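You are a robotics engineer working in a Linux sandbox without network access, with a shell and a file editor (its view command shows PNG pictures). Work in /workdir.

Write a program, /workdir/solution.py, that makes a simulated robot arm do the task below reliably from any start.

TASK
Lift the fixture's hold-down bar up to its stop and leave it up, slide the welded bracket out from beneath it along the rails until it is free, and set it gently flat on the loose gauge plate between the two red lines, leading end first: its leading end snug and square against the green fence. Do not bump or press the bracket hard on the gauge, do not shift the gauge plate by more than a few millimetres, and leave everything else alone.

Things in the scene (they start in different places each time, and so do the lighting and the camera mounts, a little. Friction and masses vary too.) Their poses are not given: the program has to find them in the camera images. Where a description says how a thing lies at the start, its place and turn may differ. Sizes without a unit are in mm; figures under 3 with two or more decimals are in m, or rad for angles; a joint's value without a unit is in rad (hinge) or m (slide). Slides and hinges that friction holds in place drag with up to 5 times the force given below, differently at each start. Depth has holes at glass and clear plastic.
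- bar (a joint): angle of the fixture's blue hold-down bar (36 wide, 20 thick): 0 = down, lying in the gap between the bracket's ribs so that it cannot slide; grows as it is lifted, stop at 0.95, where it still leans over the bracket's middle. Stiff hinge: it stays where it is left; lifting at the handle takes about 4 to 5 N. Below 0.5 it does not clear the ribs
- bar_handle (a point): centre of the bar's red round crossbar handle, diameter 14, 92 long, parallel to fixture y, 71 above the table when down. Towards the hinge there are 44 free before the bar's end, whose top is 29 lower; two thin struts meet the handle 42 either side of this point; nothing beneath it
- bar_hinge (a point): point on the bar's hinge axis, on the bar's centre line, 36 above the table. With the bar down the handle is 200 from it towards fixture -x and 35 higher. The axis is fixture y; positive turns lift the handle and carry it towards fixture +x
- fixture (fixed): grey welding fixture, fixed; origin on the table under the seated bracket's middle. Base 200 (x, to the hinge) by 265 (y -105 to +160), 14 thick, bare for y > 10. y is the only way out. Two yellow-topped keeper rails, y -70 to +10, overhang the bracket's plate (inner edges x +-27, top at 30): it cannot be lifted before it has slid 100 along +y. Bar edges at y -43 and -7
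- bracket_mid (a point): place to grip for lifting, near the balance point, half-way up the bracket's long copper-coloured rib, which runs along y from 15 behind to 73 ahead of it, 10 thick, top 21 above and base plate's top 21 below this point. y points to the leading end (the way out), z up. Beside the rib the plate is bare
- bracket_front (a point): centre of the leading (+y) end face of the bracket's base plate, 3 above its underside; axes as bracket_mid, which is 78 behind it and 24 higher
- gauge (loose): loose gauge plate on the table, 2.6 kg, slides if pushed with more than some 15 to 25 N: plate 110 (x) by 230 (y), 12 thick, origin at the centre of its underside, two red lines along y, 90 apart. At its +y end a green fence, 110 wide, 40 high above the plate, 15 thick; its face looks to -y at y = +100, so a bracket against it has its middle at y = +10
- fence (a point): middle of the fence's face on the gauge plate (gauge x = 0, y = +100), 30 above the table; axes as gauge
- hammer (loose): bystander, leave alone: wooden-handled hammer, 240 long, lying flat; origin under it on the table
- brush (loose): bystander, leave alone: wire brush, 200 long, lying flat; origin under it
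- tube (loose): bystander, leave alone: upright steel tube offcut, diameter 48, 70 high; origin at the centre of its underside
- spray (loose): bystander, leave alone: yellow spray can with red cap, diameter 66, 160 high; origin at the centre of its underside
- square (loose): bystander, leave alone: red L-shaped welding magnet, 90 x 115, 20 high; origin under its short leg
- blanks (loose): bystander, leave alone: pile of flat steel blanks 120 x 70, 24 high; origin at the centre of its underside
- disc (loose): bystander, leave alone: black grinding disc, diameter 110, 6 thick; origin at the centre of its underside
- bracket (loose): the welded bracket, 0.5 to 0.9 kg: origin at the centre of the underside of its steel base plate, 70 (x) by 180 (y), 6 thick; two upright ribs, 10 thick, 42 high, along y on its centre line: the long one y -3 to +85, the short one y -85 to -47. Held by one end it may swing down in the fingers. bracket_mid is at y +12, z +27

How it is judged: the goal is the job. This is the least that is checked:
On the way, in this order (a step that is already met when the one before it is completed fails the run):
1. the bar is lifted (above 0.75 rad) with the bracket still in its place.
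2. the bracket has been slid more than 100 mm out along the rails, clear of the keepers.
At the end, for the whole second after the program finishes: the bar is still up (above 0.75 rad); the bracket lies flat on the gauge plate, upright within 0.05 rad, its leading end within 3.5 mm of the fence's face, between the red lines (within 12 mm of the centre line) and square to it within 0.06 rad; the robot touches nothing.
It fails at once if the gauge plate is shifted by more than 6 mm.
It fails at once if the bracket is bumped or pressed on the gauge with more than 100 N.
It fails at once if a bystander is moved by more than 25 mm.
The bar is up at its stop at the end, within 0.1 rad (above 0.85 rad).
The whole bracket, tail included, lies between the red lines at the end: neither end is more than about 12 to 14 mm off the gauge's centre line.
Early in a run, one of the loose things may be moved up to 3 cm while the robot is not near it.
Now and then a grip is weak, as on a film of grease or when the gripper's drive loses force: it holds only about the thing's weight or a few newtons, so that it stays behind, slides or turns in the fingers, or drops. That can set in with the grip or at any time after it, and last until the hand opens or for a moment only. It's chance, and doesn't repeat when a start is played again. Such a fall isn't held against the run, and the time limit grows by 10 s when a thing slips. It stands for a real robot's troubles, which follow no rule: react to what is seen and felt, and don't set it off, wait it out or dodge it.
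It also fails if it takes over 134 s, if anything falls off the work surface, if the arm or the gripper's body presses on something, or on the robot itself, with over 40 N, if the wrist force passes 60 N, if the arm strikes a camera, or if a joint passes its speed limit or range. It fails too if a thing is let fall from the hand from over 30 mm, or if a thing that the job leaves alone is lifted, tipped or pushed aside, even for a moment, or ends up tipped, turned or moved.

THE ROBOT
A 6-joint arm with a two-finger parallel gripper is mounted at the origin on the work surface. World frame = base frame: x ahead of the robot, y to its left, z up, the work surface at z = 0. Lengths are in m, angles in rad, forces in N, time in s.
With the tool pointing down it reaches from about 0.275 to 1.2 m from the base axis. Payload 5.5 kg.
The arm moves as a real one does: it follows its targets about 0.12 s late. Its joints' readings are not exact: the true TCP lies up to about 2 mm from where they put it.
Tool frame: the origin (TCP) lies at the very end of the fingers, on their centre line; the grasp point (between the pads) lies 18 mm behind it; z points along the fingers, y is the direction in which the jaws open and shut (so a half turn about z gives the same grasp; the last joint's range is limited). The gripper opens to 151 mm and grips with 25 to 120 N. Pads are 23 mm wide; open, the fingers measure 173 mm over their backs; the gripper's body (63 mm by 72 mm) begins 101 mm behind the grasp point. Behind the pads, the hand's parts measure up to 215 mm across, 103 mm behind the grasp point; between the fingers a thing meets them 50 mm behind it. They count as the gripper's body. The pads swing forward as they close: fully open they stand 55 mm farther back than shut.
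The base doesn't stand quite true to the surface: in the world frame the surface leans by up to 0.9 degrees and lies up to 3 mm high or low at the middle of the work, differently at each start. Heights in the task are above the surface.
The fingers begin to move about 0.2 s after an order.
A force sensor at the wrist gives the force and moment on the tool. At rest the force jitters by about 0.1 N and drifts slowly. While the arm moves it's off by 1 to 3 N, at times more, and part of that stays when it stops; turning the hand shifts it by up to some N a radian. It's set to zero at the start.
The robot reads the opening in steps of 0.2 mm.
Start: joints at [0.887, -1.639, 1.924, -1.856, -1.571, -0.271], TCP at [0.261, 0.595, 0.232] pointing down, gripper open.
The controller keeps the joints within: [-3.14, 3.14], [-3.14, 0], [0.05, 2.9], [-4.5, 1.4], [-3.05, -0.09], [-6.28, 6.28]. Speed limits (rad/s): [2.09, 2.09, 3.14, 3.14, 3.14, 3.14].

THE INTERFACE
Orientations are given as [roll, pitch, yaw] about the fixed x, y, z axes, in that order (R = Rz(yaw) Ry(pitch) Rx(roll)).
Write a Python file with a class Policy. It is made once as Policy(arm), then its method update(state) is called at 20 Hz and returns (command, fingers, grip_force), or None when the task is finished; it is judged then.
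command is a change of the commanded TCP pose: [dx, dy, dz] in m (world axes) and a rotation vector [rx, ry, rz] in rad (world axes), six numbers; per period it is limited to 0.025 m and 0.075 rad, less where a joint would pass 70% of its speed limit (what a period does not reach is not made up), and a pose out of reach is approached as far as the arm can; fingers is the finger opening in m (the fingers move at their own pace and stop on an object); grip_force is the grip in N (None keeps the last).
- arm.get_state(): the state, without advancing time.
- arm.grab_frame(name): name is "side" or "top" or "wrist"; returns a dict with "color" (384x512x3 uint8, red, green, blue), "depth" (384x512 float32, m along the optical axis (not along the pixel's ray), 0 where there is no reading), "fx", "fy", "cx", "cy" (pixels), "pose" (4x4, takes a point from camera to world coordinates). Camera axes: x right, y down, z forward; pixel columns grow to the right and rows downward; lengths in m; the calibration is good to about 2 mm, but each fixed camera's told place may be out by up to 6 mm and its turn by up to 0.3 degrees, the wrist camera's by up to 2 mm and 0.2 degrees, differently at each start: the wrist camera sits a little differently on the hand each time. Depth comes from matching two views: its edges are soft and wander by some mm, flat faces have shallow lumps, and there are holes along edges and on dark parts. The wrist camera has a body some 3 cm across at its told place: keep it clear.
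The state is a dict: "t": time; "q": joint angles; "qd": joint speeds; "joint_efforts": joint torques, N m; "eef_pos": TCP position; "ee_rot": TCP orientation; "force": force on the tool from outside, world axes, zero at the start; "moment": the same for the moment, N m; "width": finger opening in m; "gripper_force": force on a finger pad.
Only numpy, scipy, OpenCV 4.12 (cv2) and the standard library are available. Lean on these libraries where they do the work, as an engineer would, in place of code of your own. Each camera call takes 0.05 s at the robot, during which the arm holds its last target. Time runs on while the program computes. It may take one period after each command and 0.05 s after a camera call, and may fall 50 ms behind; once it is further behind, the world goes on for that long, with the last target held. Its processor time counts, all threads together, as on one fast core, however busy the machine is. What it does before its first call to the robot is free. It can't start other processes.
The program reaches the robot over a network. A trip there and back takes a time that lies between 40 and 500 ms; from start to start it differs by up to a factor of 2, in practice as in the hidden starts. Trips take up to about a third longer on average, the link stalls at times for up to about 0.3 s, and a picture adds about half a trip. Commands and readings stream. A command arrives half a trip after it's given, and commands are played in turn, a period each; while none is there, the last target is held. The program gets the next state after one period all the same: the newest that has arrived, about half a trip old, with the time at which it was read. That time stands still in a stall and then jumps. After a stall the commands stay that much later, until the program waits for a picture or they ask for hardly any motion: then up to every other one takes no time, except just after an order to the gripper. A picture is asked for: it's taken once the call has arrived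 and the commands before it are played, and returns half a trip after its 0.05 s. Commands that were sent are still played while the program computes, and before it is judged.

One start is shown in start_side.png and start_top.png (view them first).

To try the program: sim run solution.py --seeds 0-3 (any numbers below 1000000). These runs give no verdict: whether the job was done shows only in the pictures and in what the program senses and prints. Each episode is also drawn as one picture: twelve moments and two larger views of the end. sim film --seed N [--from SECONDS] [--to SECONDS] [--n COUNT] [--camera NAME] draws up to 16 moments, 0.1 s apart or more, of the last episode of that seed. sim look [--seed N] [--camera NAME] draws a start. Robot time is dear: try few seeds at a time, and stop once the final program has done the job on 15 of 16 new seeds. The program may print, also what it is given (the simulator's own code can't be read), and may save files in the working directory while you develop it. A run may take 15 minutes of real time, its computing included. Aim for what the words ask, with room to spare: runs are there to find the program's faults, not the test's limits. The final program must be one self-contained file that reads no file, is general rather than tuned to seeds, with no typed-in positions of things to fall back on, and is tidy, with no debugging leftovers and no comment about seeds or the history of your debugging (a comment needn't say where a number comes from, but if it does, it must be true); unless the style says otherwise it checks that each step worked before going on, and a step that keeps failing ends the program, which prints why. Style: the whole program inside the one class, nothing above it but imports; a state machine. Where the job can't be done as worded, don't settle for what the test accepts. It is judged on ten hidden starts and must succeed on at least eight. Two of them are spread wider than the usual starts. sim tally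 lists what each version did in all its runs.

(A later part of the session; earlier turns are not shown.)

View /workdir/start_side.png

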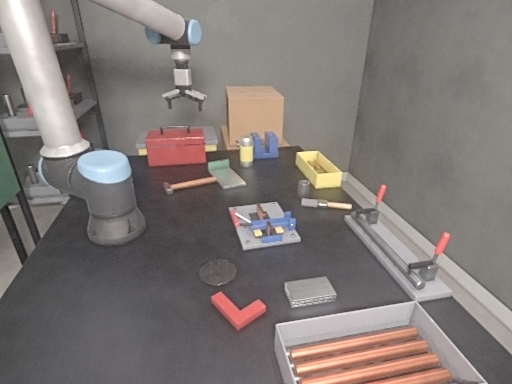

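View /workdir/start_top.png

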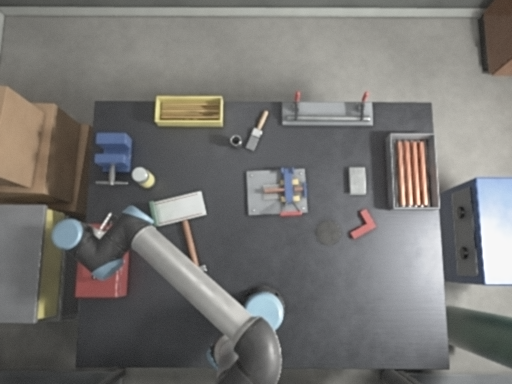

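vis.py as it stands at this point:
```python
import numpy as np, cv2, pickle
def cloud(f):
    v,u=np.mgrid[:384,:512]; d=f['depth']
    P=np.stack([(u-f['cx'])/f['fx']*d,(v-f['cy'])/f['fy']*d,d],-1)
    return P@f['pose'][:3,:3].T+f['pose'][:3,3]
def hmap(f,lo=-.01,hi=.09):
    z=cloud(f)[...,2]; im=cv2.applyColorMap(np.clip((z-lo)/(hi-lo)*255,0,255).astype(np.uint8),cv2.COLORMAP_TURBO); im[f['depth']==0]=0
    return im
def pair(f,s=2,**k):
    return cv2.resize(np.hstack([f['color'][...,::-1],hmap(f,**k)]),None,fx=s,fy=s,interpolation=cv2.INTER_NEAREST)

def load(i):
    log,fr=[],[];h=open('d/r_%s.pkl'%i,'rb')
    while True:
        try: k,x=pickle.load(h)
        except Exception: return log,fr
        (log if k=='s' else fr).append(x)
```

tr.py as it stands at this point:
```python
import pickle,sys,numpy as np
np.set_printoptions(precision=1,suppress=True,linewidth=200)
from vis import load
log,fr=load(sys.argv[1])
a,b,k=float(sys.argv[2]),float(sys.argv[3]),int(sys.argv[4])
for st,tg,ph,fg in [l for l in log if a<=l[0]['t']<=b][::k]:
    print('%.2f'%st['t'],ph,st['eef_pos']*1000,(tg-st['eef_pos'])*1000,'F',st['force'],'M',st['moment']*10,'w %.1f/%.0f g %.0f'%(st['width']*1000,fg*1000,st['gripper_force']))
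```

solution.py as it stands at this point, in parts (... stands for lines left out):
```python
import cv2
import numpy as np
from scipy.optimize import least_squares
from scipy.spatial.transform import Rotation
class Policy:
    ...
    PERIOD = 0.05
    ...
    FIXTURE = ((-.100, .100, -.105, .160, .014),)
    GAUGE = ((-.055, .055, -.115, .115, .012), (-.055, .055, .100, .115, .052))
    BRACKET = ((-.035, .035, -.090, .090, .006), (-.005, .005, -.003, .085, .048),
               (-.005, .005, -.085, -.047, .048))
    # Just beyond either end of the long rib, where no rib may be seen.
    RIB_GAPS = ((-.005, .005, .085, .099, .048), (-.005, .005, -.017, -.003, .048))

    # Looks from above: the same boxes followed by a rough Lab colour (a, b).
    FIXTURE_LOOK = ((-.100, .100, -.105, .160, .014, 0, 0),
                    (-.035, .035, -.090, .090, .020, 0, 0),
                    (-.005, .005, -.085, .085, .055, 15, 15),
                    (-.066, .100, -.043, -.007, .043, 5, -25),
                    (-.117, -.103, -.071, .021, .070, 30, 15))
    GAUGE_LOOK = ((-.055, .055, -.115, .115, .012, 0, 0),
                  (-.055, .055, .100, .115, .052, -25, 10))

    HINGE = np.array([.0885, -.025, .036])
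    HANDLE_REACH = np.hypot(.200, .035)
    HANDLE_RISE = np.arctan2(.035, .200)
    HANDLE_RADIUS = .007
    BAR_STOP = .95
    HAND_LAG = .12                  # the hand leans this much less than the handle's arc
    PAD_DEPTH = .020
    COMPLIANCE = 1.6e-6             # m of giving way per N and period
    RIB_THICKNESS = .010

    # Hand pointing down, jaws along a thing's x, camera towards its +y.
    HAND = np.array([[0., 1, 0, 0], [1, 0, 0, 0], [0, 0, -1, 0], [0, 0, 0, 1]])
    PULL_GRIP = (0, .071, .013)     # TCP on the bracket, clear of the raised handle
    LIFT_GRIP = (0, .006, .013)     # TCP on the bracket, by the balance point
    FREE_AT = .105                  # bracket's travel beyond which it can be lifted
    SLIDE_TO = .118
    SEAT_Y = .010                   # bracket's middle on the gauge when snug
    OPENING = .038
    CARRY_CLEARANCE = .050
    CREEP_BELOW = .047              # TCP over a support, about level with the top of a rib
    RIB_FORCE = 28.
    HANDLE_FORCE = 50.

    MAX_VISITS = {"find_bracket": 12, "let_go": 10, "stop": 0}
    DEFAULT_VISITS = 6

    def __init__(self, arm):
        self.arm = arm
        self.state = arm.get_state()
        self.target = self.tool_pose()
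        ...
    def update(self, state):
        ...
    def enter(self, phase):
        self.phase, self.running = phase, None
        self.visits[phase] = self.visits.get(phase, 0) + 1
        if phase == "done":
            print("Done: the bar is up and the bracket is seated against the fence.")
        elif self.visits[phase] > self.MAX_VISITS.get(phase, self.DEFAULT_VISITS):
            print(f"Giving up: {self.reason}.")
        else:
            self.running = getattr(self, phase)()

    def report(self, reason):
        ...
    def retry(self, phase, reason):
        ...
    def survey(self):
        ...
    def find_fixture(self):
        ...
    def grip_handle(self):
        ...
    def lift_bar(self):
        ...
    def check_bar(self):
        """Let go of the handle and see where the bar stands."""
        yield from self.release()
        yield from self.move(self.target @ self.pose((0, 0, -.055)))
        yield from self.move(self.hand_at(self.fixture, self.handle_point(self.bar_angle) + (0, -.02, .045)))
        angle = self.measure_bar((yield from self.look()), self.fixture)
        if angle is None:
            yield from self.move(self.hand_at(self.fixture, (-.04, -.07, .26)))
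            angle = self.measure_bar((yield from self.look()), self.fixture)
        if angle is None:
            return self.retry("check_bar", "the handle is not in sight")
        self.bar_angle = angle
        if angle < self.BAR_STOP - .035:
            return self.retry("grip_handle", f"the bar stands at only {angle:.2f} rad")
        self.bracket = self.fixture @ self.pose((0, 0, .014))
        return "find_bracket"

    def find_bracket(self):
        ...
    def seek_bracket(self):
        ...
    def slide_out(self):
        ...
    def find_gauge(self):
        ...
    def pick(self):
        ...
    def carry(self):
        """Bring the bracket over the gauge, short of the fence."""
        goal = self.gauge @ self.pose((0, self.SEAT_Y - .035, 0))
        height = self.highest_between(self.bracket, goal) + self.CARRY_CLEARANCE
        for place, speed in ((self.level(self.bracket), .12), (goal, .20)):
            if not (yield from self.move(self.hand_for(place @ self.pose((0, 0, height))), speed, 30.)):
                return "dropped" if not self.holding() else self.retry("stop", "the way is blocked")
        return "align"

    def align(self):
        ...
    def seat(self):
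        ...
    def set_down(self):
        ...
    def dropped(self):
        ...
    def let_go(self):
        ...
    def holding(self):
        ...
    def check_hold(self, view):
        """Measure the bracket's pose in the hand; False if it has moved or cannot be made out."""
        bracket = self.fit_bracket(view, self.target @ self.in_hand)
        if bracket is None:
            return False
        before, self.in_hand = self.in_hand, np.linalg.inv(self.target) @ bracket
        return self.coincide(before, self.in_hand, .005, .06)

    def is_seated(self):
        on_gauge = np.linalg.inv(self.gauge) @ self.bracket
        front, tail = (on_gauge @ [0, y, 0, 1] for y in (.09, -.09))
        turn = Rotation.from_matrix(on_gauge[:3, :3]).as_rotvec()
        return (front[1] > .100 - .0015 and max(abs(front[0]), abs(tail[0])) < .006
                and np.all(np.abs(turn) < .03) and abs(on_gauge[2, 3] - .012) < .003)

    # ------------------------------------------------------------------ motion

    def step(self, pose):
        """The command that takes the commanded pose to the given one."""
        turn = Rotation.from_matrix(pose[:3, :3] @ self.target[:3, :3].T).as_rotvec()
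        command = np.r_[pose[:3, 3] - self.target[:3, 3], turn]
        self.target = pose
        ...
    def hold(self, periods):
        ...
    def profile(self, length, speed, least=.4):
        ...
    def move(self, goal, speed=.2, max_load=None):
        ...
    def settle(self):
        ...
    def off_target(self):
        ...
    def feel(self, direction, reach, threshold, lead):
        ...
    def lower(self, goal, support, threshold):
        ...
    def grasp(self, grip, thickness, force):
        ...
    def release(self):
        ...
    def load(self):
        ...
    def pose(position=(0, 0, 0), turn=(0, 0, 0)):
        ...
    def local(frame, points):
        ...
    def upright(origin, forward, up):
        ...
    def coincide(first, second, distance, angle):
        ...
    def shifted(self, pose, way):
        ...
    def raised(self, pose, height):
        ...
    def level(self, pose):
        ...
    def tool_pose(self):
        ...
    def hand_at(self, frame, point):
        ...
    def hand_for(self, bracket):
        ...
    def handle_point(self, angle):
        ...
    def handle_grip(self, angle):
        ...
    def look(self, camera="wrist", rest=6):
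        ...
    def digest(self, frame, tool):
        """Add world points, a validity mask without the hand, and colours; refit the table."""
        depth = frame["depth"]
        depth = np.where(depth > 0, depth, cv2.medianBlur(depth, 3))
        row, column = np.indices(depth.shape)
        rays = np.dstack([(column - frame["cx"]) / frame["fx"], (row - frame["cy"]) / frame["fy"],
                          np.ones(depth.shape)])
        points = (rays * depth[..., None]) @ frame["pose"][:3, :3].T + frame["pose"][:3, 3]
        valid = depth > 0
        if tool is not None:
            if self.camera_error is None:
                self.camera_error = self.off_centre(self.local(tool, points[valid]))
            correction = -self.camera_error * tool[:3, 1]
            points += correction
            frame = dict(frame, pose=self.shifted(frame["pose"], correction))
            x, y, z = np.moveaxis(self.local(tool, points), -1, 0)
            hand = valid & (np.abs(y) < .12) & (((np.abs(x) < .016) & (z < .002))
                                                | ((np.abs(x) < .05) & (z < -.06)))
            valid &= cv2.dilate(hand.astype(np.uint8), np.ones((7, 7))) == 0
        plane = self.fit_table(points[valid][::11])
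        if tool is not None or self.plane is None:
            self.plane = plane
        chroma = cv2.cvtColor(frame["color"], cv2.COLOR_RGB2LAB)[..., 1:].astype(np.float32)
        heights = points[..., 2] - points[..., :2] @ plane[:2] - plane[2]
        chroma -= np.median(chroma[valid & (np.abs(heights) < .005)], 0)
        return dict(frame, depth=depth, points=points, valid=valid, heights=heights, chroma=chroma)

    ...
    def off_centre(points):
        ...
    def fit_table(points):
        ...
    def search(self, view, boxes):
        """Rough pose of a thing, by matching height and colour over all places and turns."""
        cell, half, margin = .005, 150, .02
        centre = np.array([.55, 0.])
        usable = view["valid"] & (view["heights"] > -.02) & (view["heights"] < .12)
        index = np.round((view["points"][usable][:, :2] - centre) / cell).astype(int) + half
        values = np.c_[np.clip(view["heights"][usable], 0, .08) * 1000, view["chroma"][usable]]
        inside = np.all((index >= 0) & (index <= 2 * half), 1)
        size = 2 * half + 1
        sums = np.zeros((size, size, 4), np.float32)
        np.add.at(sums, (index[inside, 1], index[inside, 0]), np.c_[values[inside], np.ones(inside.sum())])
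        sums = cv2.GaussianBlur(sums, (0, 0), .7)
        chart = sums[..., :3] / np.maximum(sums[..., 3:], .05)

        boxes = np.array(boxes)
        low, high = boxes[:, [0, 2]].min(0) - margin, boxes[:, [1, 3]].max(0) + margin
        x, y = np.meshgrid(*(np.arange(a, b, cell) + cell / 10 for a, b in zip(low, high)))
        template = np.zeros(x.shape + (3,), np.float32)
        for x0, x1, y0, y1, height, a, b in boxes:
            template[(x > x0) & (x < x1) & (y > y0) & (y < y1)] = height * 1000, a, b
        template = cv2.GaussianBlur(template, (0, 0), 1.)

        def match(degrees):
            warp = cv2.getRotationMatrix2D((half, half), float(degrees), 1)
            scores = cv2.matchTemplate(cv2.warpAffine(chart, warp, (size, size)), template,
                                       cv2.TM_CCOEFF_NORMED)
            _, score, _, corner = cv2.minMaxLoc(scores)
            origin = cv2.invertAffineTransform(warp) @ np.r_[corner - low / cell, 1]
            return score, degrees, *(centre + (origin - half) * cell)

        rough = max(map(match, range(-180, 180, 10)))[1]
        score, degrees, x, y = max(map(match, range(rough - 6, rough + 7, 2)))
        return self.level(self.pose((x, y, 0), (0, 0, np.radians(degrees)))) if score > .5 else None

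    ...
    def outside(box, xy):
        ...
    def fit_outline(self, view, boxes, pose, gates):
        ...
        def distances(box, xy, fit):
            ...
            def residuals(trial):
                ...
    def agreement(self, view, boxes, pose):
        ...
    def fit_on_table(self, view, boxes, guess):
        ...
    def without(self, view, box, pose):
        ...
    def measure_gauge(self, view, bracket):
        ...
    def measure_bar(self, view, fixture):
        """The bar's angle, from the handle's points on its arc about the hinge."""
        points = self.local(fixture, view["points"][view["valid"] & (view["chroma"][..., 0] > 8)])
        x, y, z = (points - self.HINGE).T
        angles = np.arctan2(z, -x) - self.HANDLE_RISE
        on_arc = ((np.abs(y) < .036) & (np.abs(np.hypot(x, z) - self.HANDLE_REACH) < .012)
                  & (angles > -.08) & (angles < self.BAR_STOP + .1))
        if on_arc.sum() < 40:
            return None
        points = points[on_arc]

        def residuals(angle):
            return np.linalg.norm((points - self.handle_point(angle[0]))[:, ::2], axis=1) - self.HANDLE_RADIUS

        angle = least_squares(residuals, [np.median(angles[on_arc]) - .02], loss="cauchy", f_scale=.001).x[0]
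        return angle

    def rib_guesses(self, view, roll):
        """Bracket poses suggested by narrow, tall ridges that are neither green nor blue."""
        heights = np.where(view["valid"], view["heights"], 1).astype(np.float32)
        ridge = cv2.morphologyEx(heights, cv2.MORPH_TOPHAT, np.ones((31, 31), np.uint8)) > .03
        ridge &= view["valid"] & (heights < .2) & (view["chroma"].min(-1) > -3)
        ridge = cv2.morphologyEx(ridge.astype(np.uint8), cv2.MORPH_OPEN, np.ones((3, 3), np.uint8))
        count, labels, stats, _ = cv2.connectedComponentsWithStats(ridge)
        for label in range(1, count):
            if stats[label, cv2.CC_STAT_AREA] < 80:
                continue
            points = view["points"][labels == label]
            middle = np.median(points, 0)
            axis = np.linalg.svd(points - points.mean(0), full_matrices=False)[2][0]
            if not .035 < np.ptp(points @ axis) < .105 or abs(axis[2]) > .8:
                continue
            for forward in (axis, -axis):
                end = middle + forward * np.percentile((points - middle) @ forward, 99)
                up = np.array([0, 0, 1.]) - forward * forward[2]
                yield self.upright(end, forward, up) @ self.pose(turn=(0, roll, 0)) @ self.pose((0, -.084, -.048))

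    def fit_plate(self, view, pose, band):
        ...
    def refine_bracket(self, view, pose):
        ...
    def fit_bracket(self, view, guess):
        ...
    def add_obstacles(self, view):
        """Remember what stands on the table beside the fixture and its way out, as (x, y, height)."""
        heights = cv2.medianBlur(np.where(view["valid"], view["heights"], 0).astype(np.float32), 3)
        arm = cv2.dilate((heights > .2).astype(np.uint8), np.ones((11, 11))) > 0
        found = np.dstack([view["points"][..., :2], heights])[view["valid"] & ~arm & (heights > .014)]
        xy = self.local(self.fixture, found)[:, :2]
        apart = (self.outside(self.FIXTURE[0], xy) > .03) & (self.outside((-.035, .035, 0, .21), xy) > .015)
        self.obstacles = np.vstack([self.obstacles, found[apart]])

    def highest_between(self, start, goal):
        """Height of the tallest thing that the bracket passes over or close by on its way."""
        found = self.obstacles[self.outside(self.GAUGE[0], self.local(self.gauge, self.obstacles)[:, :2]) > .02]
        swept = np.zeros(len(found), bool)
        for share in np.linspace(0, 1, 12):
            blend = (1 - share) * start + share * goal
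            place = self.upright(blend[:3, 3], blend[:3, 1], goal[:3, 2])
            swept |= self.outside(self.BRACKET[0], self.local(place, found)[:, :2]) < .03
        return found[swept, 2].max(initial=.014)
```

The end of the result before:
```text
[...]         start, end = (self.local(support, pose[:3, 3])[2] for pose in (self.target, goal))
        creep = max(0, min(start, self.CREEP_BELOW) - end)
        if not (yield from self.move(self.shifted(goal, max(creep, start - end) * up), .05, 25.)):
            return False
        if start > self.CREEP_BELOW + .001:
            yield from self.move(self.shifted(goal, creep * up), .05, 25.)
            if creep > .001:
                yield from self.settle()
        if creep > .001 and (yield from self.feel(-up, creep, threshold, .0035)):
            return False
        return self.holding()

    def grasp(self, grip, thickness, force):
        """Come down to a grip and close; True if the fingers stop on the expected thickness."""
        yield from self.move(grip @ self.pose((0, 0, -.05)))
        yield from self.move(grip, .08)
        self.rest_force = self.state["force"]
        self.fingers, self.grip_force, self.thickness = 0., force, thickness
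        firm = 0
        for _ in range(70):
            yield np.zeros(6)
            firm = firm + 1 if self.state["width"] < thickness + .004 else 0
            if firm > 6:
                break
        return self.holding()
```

```bash
cd /workdir; python3 - <<'E'
s=open('solution.py').read()
def rep(a,b):
    global s
    assert s.count(a)==1,(a,s.count(a)); s=s.replace(a,b)
rep(''', "stop": 0}''','}')
rep('self.retry("stop", ','self.retry("failed", ')
rep('''        elif self.visits[phase] >''','''        elif phase == "failed" or self.visits[phase] >''')
rep('''            print("Done: the bar is up and the bracket is seated against the fence.")
''','''            gap, aside, turn, _ = self.seating()
            print(f"Done: bar at {self.bar_angle:.3f} rad; bracket {gap * 1000:.1f} mm from the fence, "
                  f"{aside * 1000:.1f} mm off the centre line, {turn:.3f} rad off square.")
''')
i=s.index("    def is_seated(");j=s.index("    # ------------------------------------------------------------------ motion")
s=s[:i]+'''    def seating(self):
        """The bracket's gap to the fence, offset at its worse end, turn, and height over the plate."""
        on_gauge = np.linalg.inv(self.gauge) @ self.bracket
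        front, tail = (on_gauge @ [0, y, 0, 1] for y in (.09, -.09))
        return (.100 - front[1], max(abs(front[0]), abs(tail[0])),
                Rotation.from_matrix(on_gauge[:3, :3]).magnitude(), abs(on_gauge[2, 3] - .012))

    def is_seated(self):
        return np.all(np.less(self.seating(), (.0015, .006, .03, .003)))

'''+s[j:]
rep("# Looks from above: the same boxes followed by a rough Lab colour (a, b).","# For the overhead search: such boxes, each followed by a rough Lab colour (a, b).")
rep("HINGE = np.array([.0885, -.025, .036])","HINGE = np.array([.0885, -.025, .036])      # in the fixture's frame")
rep("self.BAR_STOP - .035","self.BAR_STOP - .025")
rep('''    MAX_VISITS =''','''    # A state entered more often than this ends the program.
    MAX_VISITS =''')
open('solution.py','w').write(s)
E
sim run solution.py --seeds 100-107
```

```text
seed 100: ran (63.27 s, 2.17 s of it while the program computed)
  peaks (forces smoothed over 0.04 s; joint_speed as a share of its limit): {'wrist_N': 26.74, 'joint_speed': 0.36}
  printed:
    Done: bar at 0.945 rad; bracket -0.3 mm from the fence, 0.7 mm off the centre line, 0.004 rad off square.
seed 101: ran (63.43 s, 2.21 s of it while the program computed)
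  peaks (forces smoothed over 0.04 s; joint_speed as a share of its limit): {'wrist_N': 28.69, 'joint_speed': 0.4}
  printed:
    Done: bar at 0.950 rad; bracket 0.2 mm from the fence, 1.2 mm off the centre line, 0.003 rad off square.
seed 102: ran (62.43 s, 2.23 s of it while the program computed)
  peaks (forces smoothed over 0.04 s; joint_speed as a share of its limit): {'wrist_N': 28.7, 'joint_speed': 0.43}
  printed:
    Done: bar at 0.944 rad; bracket 0.0 mm from the fence, 0.7 mm off the centre line, 0.003 rad off square.
seed 103: ran (63.48 s, 2.22 s of it while the program computed)
  peaks (forces smoothed over 0.04 s; joint_speed as a share of its limit): {'wrist_N': 29.79, 'joint_speed': 0.42}
  printed:
    Done: bar at 0.949 rad; bracket 0.5 mm from the fence, 1.6 mm off the centre line, 0.006 rad off square.
seed 104: ran (61.45 s, 2.2 s of it while the program computed)
  peaks (forces smoothed over 0.04 s; joint_speed as a share of its limit): {'wrist_N': 27.72, 'joint_speed': 0.41}
  printed:
    Done: bar at 0.949 rad; bracket 0.1 mm from the fence, 1.2 mm off the centre line, 0.001 rad off square.
seed 105: ran (59.88 s, 2.12 s of it while the program computed)
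  peaks (forces smoothed over 0.04 s; joint_speed as a share of its limit): {'wrist_N': 28.12, 'joint_speed': 0.39}
  printed:
    Done: bar at 0.947 rad; bracket 0.0 mm from the fence, 0.5 mm off the centre line, 0.001 rad off square.
seed 106: ran (60.89 s, 2.19 s of it while the program computed)
  peaks (forces smoothed over 0.04 s; joint_speed as a share of its limit): {'wrist_N': 25.92, 'joint_speed': 0.39}
  printed:
    Done: bar at 0.948 rad; bracket 0.1 mm from the fence, 1.4 mm off the centre line, 0.005 rad off square.
seed 107: ran (65.01 s, 2.16 s of it while the program computed)
  peaks (forces smoothed over 0.04 s; joint_speed as a share of its limit): {'wrist_N': 28.79, 'joint_speed': 0.37}
  printed:
    Done: bar at 0.946 rad; bracket 0.0 mm from the fence, 0.8 mm off the centre line, 0.004 rad off square.
seed 100 drawn, picture: /workdir/pics/film_29_100.png
seed 101 drawn, picture: /workdir/pics/film_29_101.png
seed 102 drawn, picture: /workdir/pics/film_29_102.png
seed 103 drawn, picture: /workdir/pics/film_29_103.png
seed 104 drawn, picture: /workdir/pics/film_29_104.png
seed 105 drawn, picture: /workdir/pics/film_29_105.png
seed 106 drawn, picture: /workdir/pics/film_29_106.png
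seed 107 drawn, picture: /workdir/pics/film_29_107.png
8 run
```

```bash
cd /workdir; cat > ends.py <<'E'
import cv2,sys,numpy as np
rows=[]
for f in sys.argv[1:]:
    im=cv2.imread(f);w=im[675:,150:450];t=im[775:1050,680:1130]
    rows.append(np.vstack([cv2.resize(w[30:330],(450,450)),t]))
cv2.imwrite('m.png',np.vstack([np.hstack(rows[i:i+4]) for i in range(0,len(rows),4)]))
E
python3 ends.py pics/film_29_10*.png
```

View /workdir/m.png

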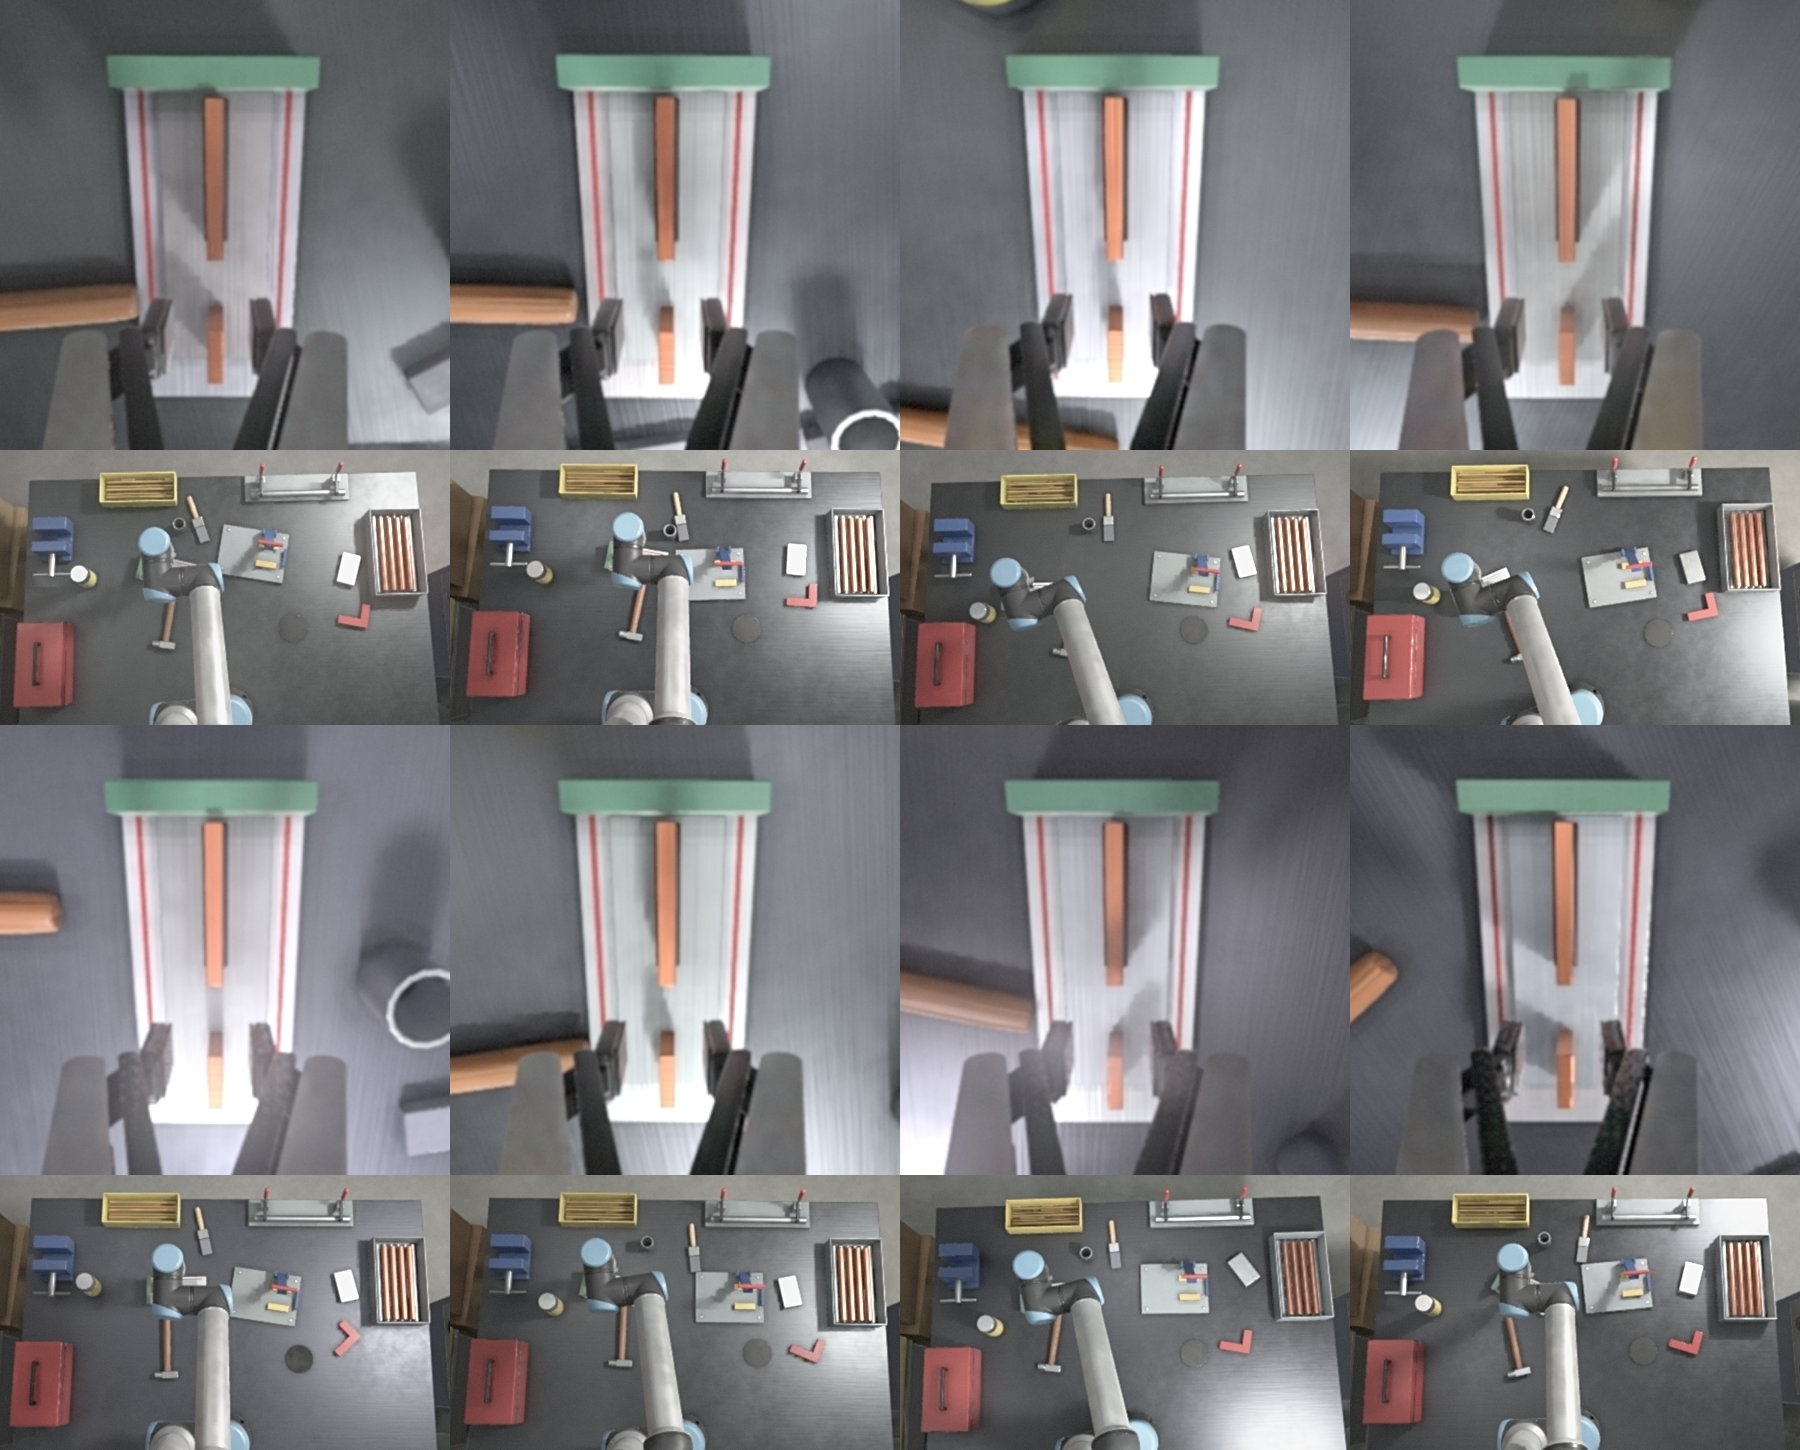

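```bash
cd /workdir; python3 - <<'E'
s=open('solution.py').read()
def rep(a,b):
    global s
    assert s.count(a)==1,(a,s.count(a)); s=s.replace(a,b)
rep("    CARRY_CLEARANCE = .050\n","    CARRY_CLEARANCE = .050\n    LOW_THINGS = .030               # the way is always taken to hold something this high\n")
rep("(heights > .014)]","(heights > self.LOW_THINGS)]")
rep("max(initial=.014)","max(initial=self.LOW_THINGS)")
rep("SLIDE_TO = .118","SLIDE_TO = .115")
open('solution.py','w').write(s)
E
(cat solution.py devtail.py; cat <<'E'

Base2=Policy
class Policy(Base2):
    def pick(s):
        s.LIFT_GRIP=(0,.068,.013) if s.visits['pick']==1 else Base2.LIFT_GRIP
        r=yield from super().pick()
        return 'carry' if s.visits['pick']==1 and r=='set_down' else r
E
) > devf.py; sim run devf.py --seeds 8 | tail -52
```

```text
seed 8: ran (76.38 s, 2.42 s of it while the program computed)
  peaks (forces smoothed over 0.04 s; joint_speed as a share of its limit): {'wrist_N': 28.57, 'joint_speed': 0.36}
  printed:
    ID 202408
        search (array([ 0.5976, -0.1448]), np.float64(0.14))
    0.7 -> find_fixture
        table [ 0.5945 -0.1414] 0.1153
        bar 0.0051
    5.8 -> grip_handle
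    8.8 -> lift_bar
    17.3 -> check_bar
        bar 0.9502
    21.5 -> find_bracket
    24.6 -> slide_out
    29.9 -> let_go
    31.2 -> find_bracket
    33.0 -> find_gauge
        search (array([0.5146, 0.1897]), np.float64(-0.454))
    33.9 -> pick
        held False [-0.064  -0.0007  0.018 ] [ 0.0692 -0.0033  0.0035]
    39.0 s, pick: the bracket has moved in the fingers
    39.0 -> carry
        highest 0.03
    40.0 -> dropped
    40.4 s, dropped: the bracket fell out of the fingers
    40.4 -> seek_bracket
    43.4 -> find_bracket
    46.2 -> pick
        held True [-0.0054 -0.0009  0.0136] [0.0022 0.0007 0.0023]
    50.4 -> carry
        highest 0.03
    52.4 -> align
        held True [-0.0061 -0.0009  0.0137] [0.0023 0.0027 0.0021]
        table [0.5295 0.1858] -0.3027
        held True [-0.0059 -0.001   0.0136] [0.0018 0.0012 0.0017]
        table [0.5297 0.186 ] -0.3
        held True [-0.0056 -0.0009  0.0136] [0.0007 0.0001 0.0005]
        table [0.5296 0.1862] -0.3009
    66.3 -> seat
    71.8 -> let_go
    73.1 -> find_bracket
        table [0.5304 0.1866] -0.2972
        seated [0.0003 0.0102 0.012 ] [ 0.0005  0.0015 -0.0052]
    74.7 -> done
    Done: bar at 0.950 rad; bracket -0.2 mm from the fence, 0.8 mm off the centre line, 0.005 rad off square.
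seed 8 drawn, picture: /workdir/pics/film_30_8.png
1 run
```

```bash
cd /workdir; python3 -c "
from vis import *
log,fr=load('202408')
print([(i,f['phase'],round(f['t'],1)) for i,f in enumerate(fr)])
c=lambda f:cv2.resize(np.hstack([f['color'][100:260,130:380,::-1],hmap(f)[100:260,130:380]]),(922,295))
a=np.hstack([c(fr[0]['f']),c(fr[5]['f'])])
cv2.imwrite('m.png',np.vstack([a]+[np.hstack([pair(fr[k]['f'],.9,hi=.15) for k in r]) for r in ((4,7),(8,10))]))
"; python3 tr.py 202408 52 66.5 8
```

View /workdir/m.png

```text
[(0, 'survey', 0.7), (1, 'find_fixture', 5.8), (2, 'check_bar', 21.5), (3, 'find_bracket', 24.6), (4, 'find_bracket', 33.0), (5, 'find_gauge', 33.9), (6, 'pick', 39.0), (7, 'seek_bracket', 43.4), (8, 'find_bracket', 46.2), (9, 'pick', 50.4), (10, 'align', 53.5), (11, 'align', 56.5), (12, 'align', 63.7), (13, 'find_bracket', 74.7)]
52.03 carry [569.6  10.3  88.9] [-50.5 131.2   0.3] F [ 1.7 -1.  -8.6] M [-3.8 -1.2  0.3] w 8.8/0 g 28
52.42 align [544.5  74.9  88.7] [-37.2  97.1   0.4] F [ 0.7  1.7 -9. ] M [ 0.4 -0.2  0. ] w 8.8/0 g 28
53.82 align [506.5 172.   88.4] [5.3 3.6 0.7] F [ 0.2  0.2 -8.4] M [ 0.3 -0.2  0. ] w 8.8/0 g 28
54.19 align [506.5 172.   88.4] [19.8 14.8  0.6] F [ 0.   0.  -8.3] M [ 0.3 -0.3  0.1] w 8.8/0 g 28
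54.60 align [514.1 177.9  88.3] [18.5 13.8 -3. ] F [ 0.3 -0.4 -8.7] M [ 0.3 -0.1  0.1] w 8.8/0 g 28
55.01 align [527.6 188.4  88.2] [  5.    3.3 -20.9] F [ 0.4  0.2 -8.2] M [ 0.6 -0.3  0.2] w 8.8/0 g 28
55.42 align [531.9 191.7  81.3] [  0.6  -0.1 -26.5] F [-0.2 -0.2 -7.5] M [ 0.5 -0.1  0.1] w 8.8/0 g 28
56.76 align [531.7 191.6  54.1] [1.3 1.4 0.7] F [ 0.3  0.  -8.1] M [ 0.4 -0.2 -0. ] w 8.8/0 g 28
57.17 align [531.7 191.6  54.1] [2.2 3.8 0.7] F [ 0.4 -0.1 -8.2] M [ 0.5 -0.2  0.1] w 8.8/0 g 28
57.58 align [532.3 193.4  54.1] [ 1.5  1.9 -2.4] F [ 0.2 -0.4 -8.7] M [ 0.5 -0.2  0. ] w 8.8/0 g 28
57.97 align [533.1 195.3  53.6] [ 0.8  0.  -2.8] F [ 0.2 -0.5 -8.3] M [ 0.4 -0.2  0.1] w 8.8/0 g 28
58.30 align [533.  195.3  51.1] [ 0.8  0.  -2.8] F [ 0.5 -0.5 -9.2] M [ 0.5 -0.4  0.1] w 8.8/0 g 28
58.78 align [533.  195.3  49.5] [ 0.8  0.  -2.8] F [ 0.6 -0.5 -8.3] M [ 0.4 -0.1 -0. ] w 8.8/0 g 28
59.16 align [533.  195.3  47.3] [ 0.8  0.  -2.8] F [ 0.4 -0.  -8.5] M [ 0.4 -0.1  0.1] w 8.8/0 g 28
59.58 align [533.  195.3  45.8] [ 0.8  0.  -2.8] F [ 0.1 -0.2 -8.6] M [ 0.5 -0.2 -0. ] w 8.8/0 g 28
59.96 align [533.  195.3  43.8] [ 0.8  0.  -2.8] F [ 0.2 -0.1 -8.3] M [ 0.4 -0.1 -0.1] w 8.8/0 g 28
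60.36 align [533.  195.3  42.1] [ 0.8  0.  -2.6] F [ 0.3 -0.1 -8.2] M [ 0.4 -0.2  0. ] w 8.8/0 g 28
60.76 align [533.  195.3  40.3] [ 0.8  0.  -2.8] F [ 0.3 -0.2 -8.1] M [ 0.4 -0.2  0.1] w 8.8/0 g 28
61.16 align [533.  195.3  38.5] [ 0.8  0.  -2.8] F [ 0.1  0.1 -8.1] M [ 0.4 -0.1 -0. ] w 8.8/0 g 28
61.58 align [533.  195.3  36.5] [ 0.8  0.  -2.8] F [-0.1 -0.1 -8.5] M [ 0.4 -0.3 -0.1] w 8.8/0 g 28
61.98 align [533.  195.2  34.6] [ 0.8  0.  -2.8] F [ 0.1 -0.2 -8.2] M [ 0.3 -0.1  0. ] w 8.8/0 g 28
62.37 align [532.9 195.2  32.9] [ 0.8  0.  -1.2] F [ 0.3  0.  -8.4] M [ 0.5 -0.1  0.1] w 8.8/0 g 28
62.74 align [532.9 195.2  31.1] [0.8 0.  0.6] F [ 0.3 -0.2 -8.5] M [ 0.5 -0.1 -0.1] w 8.8/0 g 28
64.10 align [532.9 195.2  31. ] [1.6 3.4 0.6] F [ 0.4 -0.1 -8.4] M [ 0.4 -0.3  0.1] w 8.8/0 g 28
64.53 align [533.1 195.9  31. ] [ 1.5  2.7 -1.3] F [ 0.5 -0.3 -8.4] M [-0.1 -0.1  0.1] w 8.8/0 g 28
64.91 align [533.7 198.4  31. ] [ 0.8  0.2 -2.8] F [ 0.3  0.  -8.4] M [ 0.6 -0.2  0. ] w 8.8/0 g 28
65.33 align [533.7 198.6  28.5] [ 0.8  0.  -2.3] F [ 0.1 -0.1 -8.7] M [ 0.3 -0.4  0.1] w 8.8/0 g 28
65.73 align [533.7 198.6  27.4] [ 0.8  0.  -2.8] F [ 0.5 -0.  -8.3] M [ 0.3 -0.2 -0. ] w 8.8/0 g 28
66.12 align [533.7 198.6  24.9] [ 0.8  0.  -1.2] F [ 0.4 -0.3 -8.2] M [ 0.4 -0.1  0.1] w 8.8/0 g 28
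```

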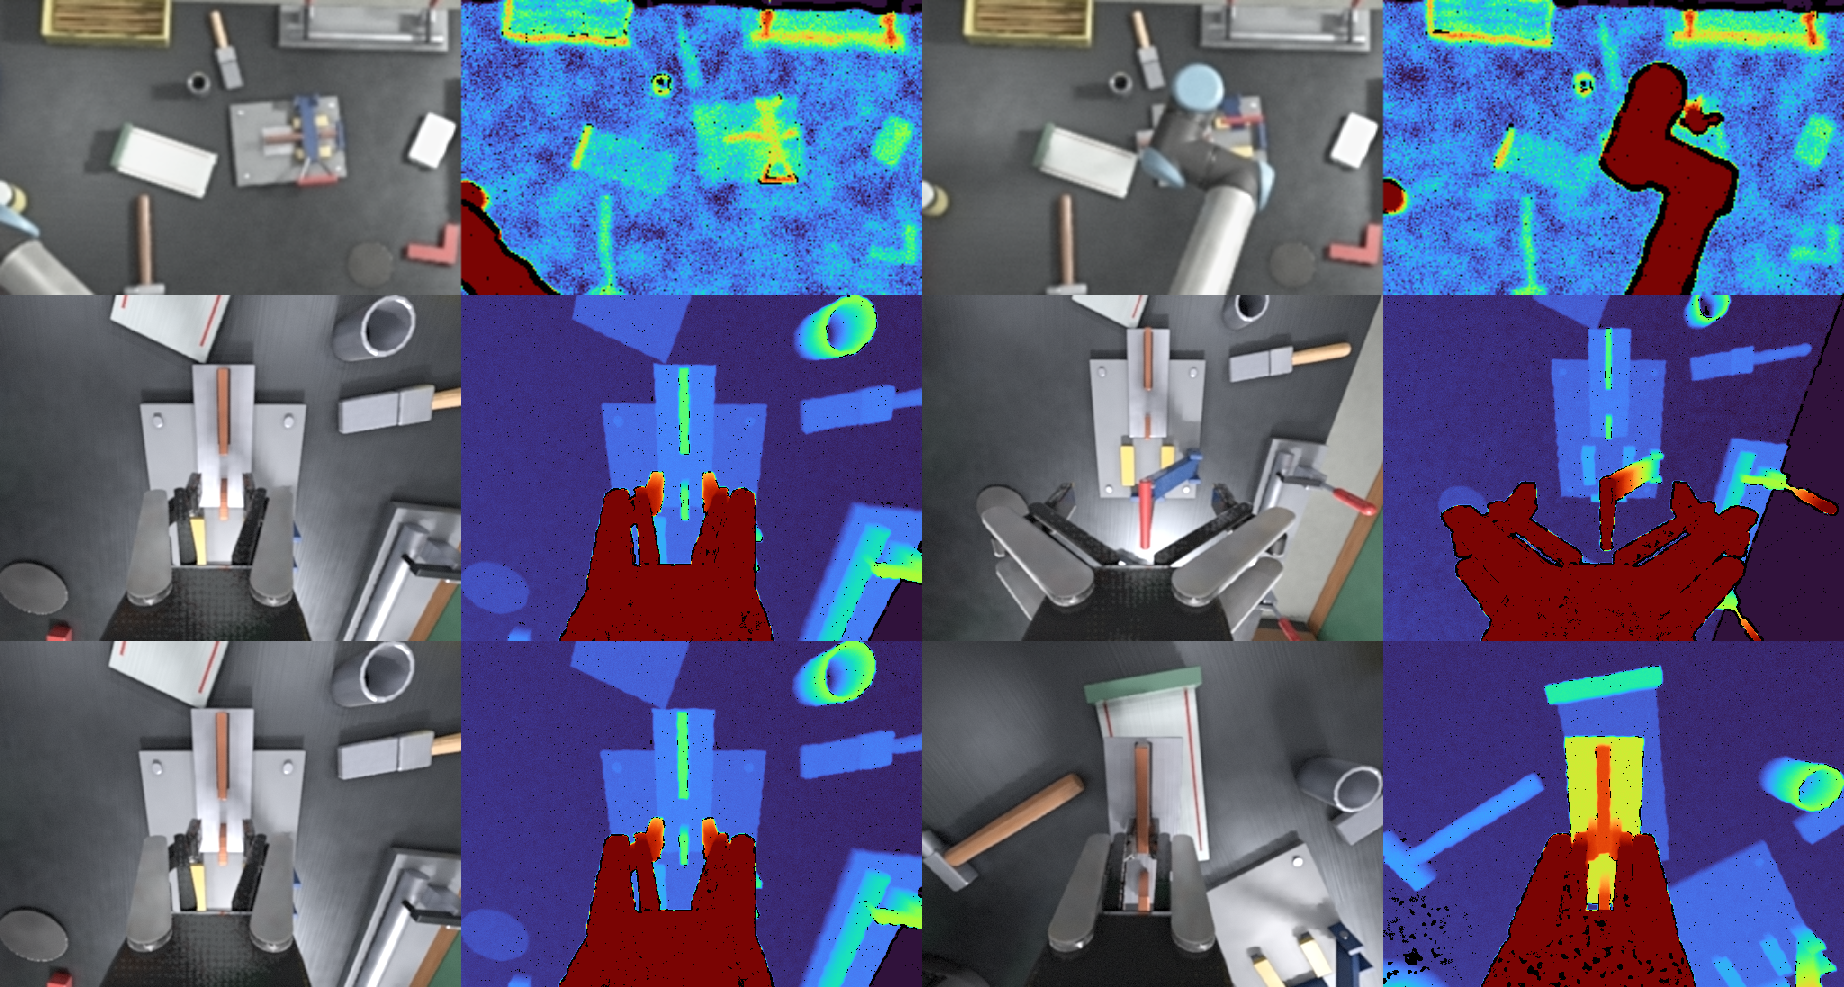

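```bash
cd /workdir; cp solution.py old.py; python3 - <<'E'
s=open('solution.py').read()
def rep(a,b):
    global s
    assert s.count(a)==1,(a,s.count(a)); s=s.replace(a,b)
i=s.index("    # For the overhead search");j=s.index("    HINGE =")
s=s[:i]+'''    # For the overhead search: such boxes, each followed by its rough Lab colour less the table's.
    FIXTURE_LOOK = ((-.100, .100, -.105, .160, .014, 70, 0, 0),
                    (-.035, .035, -.090, .090, .020, 70, 0, 0),
                    (-.005, .005, -.085, .085, .055, 50, 15, 15),
                    (-.066, .100, -.043, -.007, .043, 20, 5, -25),
                    (-.117, -.103, -.071, .021, .070, 30, 30, 15))
    GAUGE_LOOK = ((-.055, .055, -.115, .115, .012, 110, 0, 0),
                  (-.055, .055, .100, .115, .052, 40, -25, 10))

'''+s[j:]
rep('''        chroma = cv2.cvtColor(frame["color"], cv2.COLOR_RGB2LAB)[..., 1:].astype(np.float32)
''','''        lab = cv2.cvtColor(frame["color"], cv2.COLOR_RGB2LAB).astype(np.float32)
''')
rep("chroma -= np.median(chroma[","lab -= np.median(lab[")
rep("chroma=chroma","lab=lab")
rep('view["chroma"][..., 0] > 8','view["lab"][..., 1] > 8')
rep('view["chroma"].min(-1)','view["lab"][..., 1:].min(-1)')
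rep('''        centre = np.array([.55, 0.])
''','''        centre = np.array([.55, 0.])            # of the charted area
        weights = np.array([1000, .15, 1, 1])   # height, L, a, b
''')
rep('''np.c_[np.clip(view["heights"][usable], 0, .08) * 1000, view["chroma"][usable]]''','''np.c_[np.clip(view["heights"][usable], 0, .08), view["lab"][usable]] * weights''')
rep("(size, size, 4)","(size, size, 5)")
rep("sums[..., :3] / np.maximum(sums[..., 3:], .05)","sums[..., :4] / np.maximum(sums[..., 4:], .05)")
rep("x.shape + (3,)","x.shape + (4,)")
rep("for x0, x1, y0, y1, height, a, b in boxes:","for x0, x1, y0, y1, *looks in boxes:")
rep("= height * 1000, a, b","= weights * looks")
open('solution.py','w').write(s)
E
cat > t5.py <<'E'
from vis import *
import glob,old,solution
np.set_printoptions(precision=3,suppress=True,linewidth=200)
best=[0]
orig=cv2.minMaxLoc
def mm(x):
    r=orig(x);best[0]=max(best[0],r[1]);return r
cv2.minMaxLoc=mm
for fn in sorted(glob.glob('d/r_*.pkl')):
  log,fr=load(fn[4:-4]);F=fr[-1]['fixture'];G=fr[-1]['gauge'];tops=[r['f'] for r in fr if r['tool'] is None]
  for M in(old,solution):
    p=M.Policy.__new__(M.Policy);p.plane=p.camera_error=None;out=[]
    for f,T,L in((tops[0],F,p.FIXTURE_LOOK),(tops[1],G,p.GAUGE_LOOK)):
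        v=p.digest(f,None);best[0]=0;r=p.search(v,L);E=np.linalg.inv(T)@r;sc=best[0]
        v['valid']=v['valid']&(p.outside(L[0],p.local(T,v['points'])[...,:2])>.03);best[0]=0;p.search(v,L)
        out.append((np.r_[E[:2,3]*1000].round(),round(float(E[1,0]),3),round(sc,2),round(best[0],2)))
    print(fn,M.__name__[:3],*out)
E
python3 t5.py
```

```text
d/r_142895.pkl old (array([12., -3.]), -0.0, 0.86, 0.5) (array([5., 4.]), 0.01, 0.79, 0.57)
d/r_142895.pkl sol (array([10., -2.]), 0.035, 0.85, 0.47) (array([5., 4.]), 0.01, 0.86, 0.56)
d/r_154667.pkl old (array([ 3., -7.]), 0.045, 0.86, 0.52) (array([-1., -0.]), 0.008, 0.83, 0.63)
d/r_154667.pkl sol (array([ 3., -7.]), 0.01, 0.86, 0.5) (array([ 4., -0.]), 0.008, 0.86, 0.6)
d/r_166169.pkl old (array([12., -0.]), 0.022, 0.86, 0.54) (array([12.,  7.]), 0.036, 0.82, 0.62)
d/r_166169.pkl sol (array([12.,  5.]), 0.022, 0.85, 0.51) (array([12.,  7.]), 0.036, 0.87, 0.58)
d/r_170538.pkl old (array([ 2., -3.]), 0.018, 0.87, 0.53) (array([7., 4.]), 0.051, 0.84, 0.64)
d/r_170538.pkl sol (array([ 2., -3.]), 0.018, 0.86, 0.51) (array([5., 1.]), 0.016, 0.89, 0.59)
d/r_178053.pkl old (array([11.,  4.]), 0.021, 0.87, 0.52) (array([11.,  5.]), -0.049, 0.83, 0.6)
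d/r_178053.pkl sol (array([11.,  4.]), 0.021, 0.86, 0.5) (array([16.,  5.]), -0.049, 0.88, 0.59)
d/r_178769.pkl old (array([-3., -0.]), 0.044, 0.85, 0.54) (array([-6.,  3.]), -0.032, 0.82, 0.62)
d/r_178769.pkl sol (array([-2., -2.]), 0.009, 0.84, 0.51) (array([-1.,  3.]), -0.032, 0.86, 0.58)
d/r_184908.pkl old (array([-0., 15.]), 0.026, 0.85, 0.52) (array([-7., 19.]), -0.024, 0.85, 0.62)
d/r_184908.pkl sol (array([-0., 15.]), 0.026, 0.84, 0.5) (array([-4., 19.]), 0.011, 0.88, 0.55)
d/r_202408.pkl old (array([ 3., -4.]), 0.024, 0.86, 0.52) (array([-15.,  -1.]), -0.152, 0.71, 0.64)
d/r_202408.pkl sol (array([ 3., -4.]), 0.024, 0.86, 0.49) (array([ 2., -1.]), -0.013, 0.77, 0.61)
d/r_218488.pkl old (array([ 4., -5.]), 0.063, 0.86, 0.52) (array([-4.,  2.]), -0.019, 0.81, 0.64)
d/r_218488.pkl sol (array([ 3., -5.]), 0.028, 0.85, 0.49) (array([2., 1.]), 0.05, 0.87, 0.62)
```

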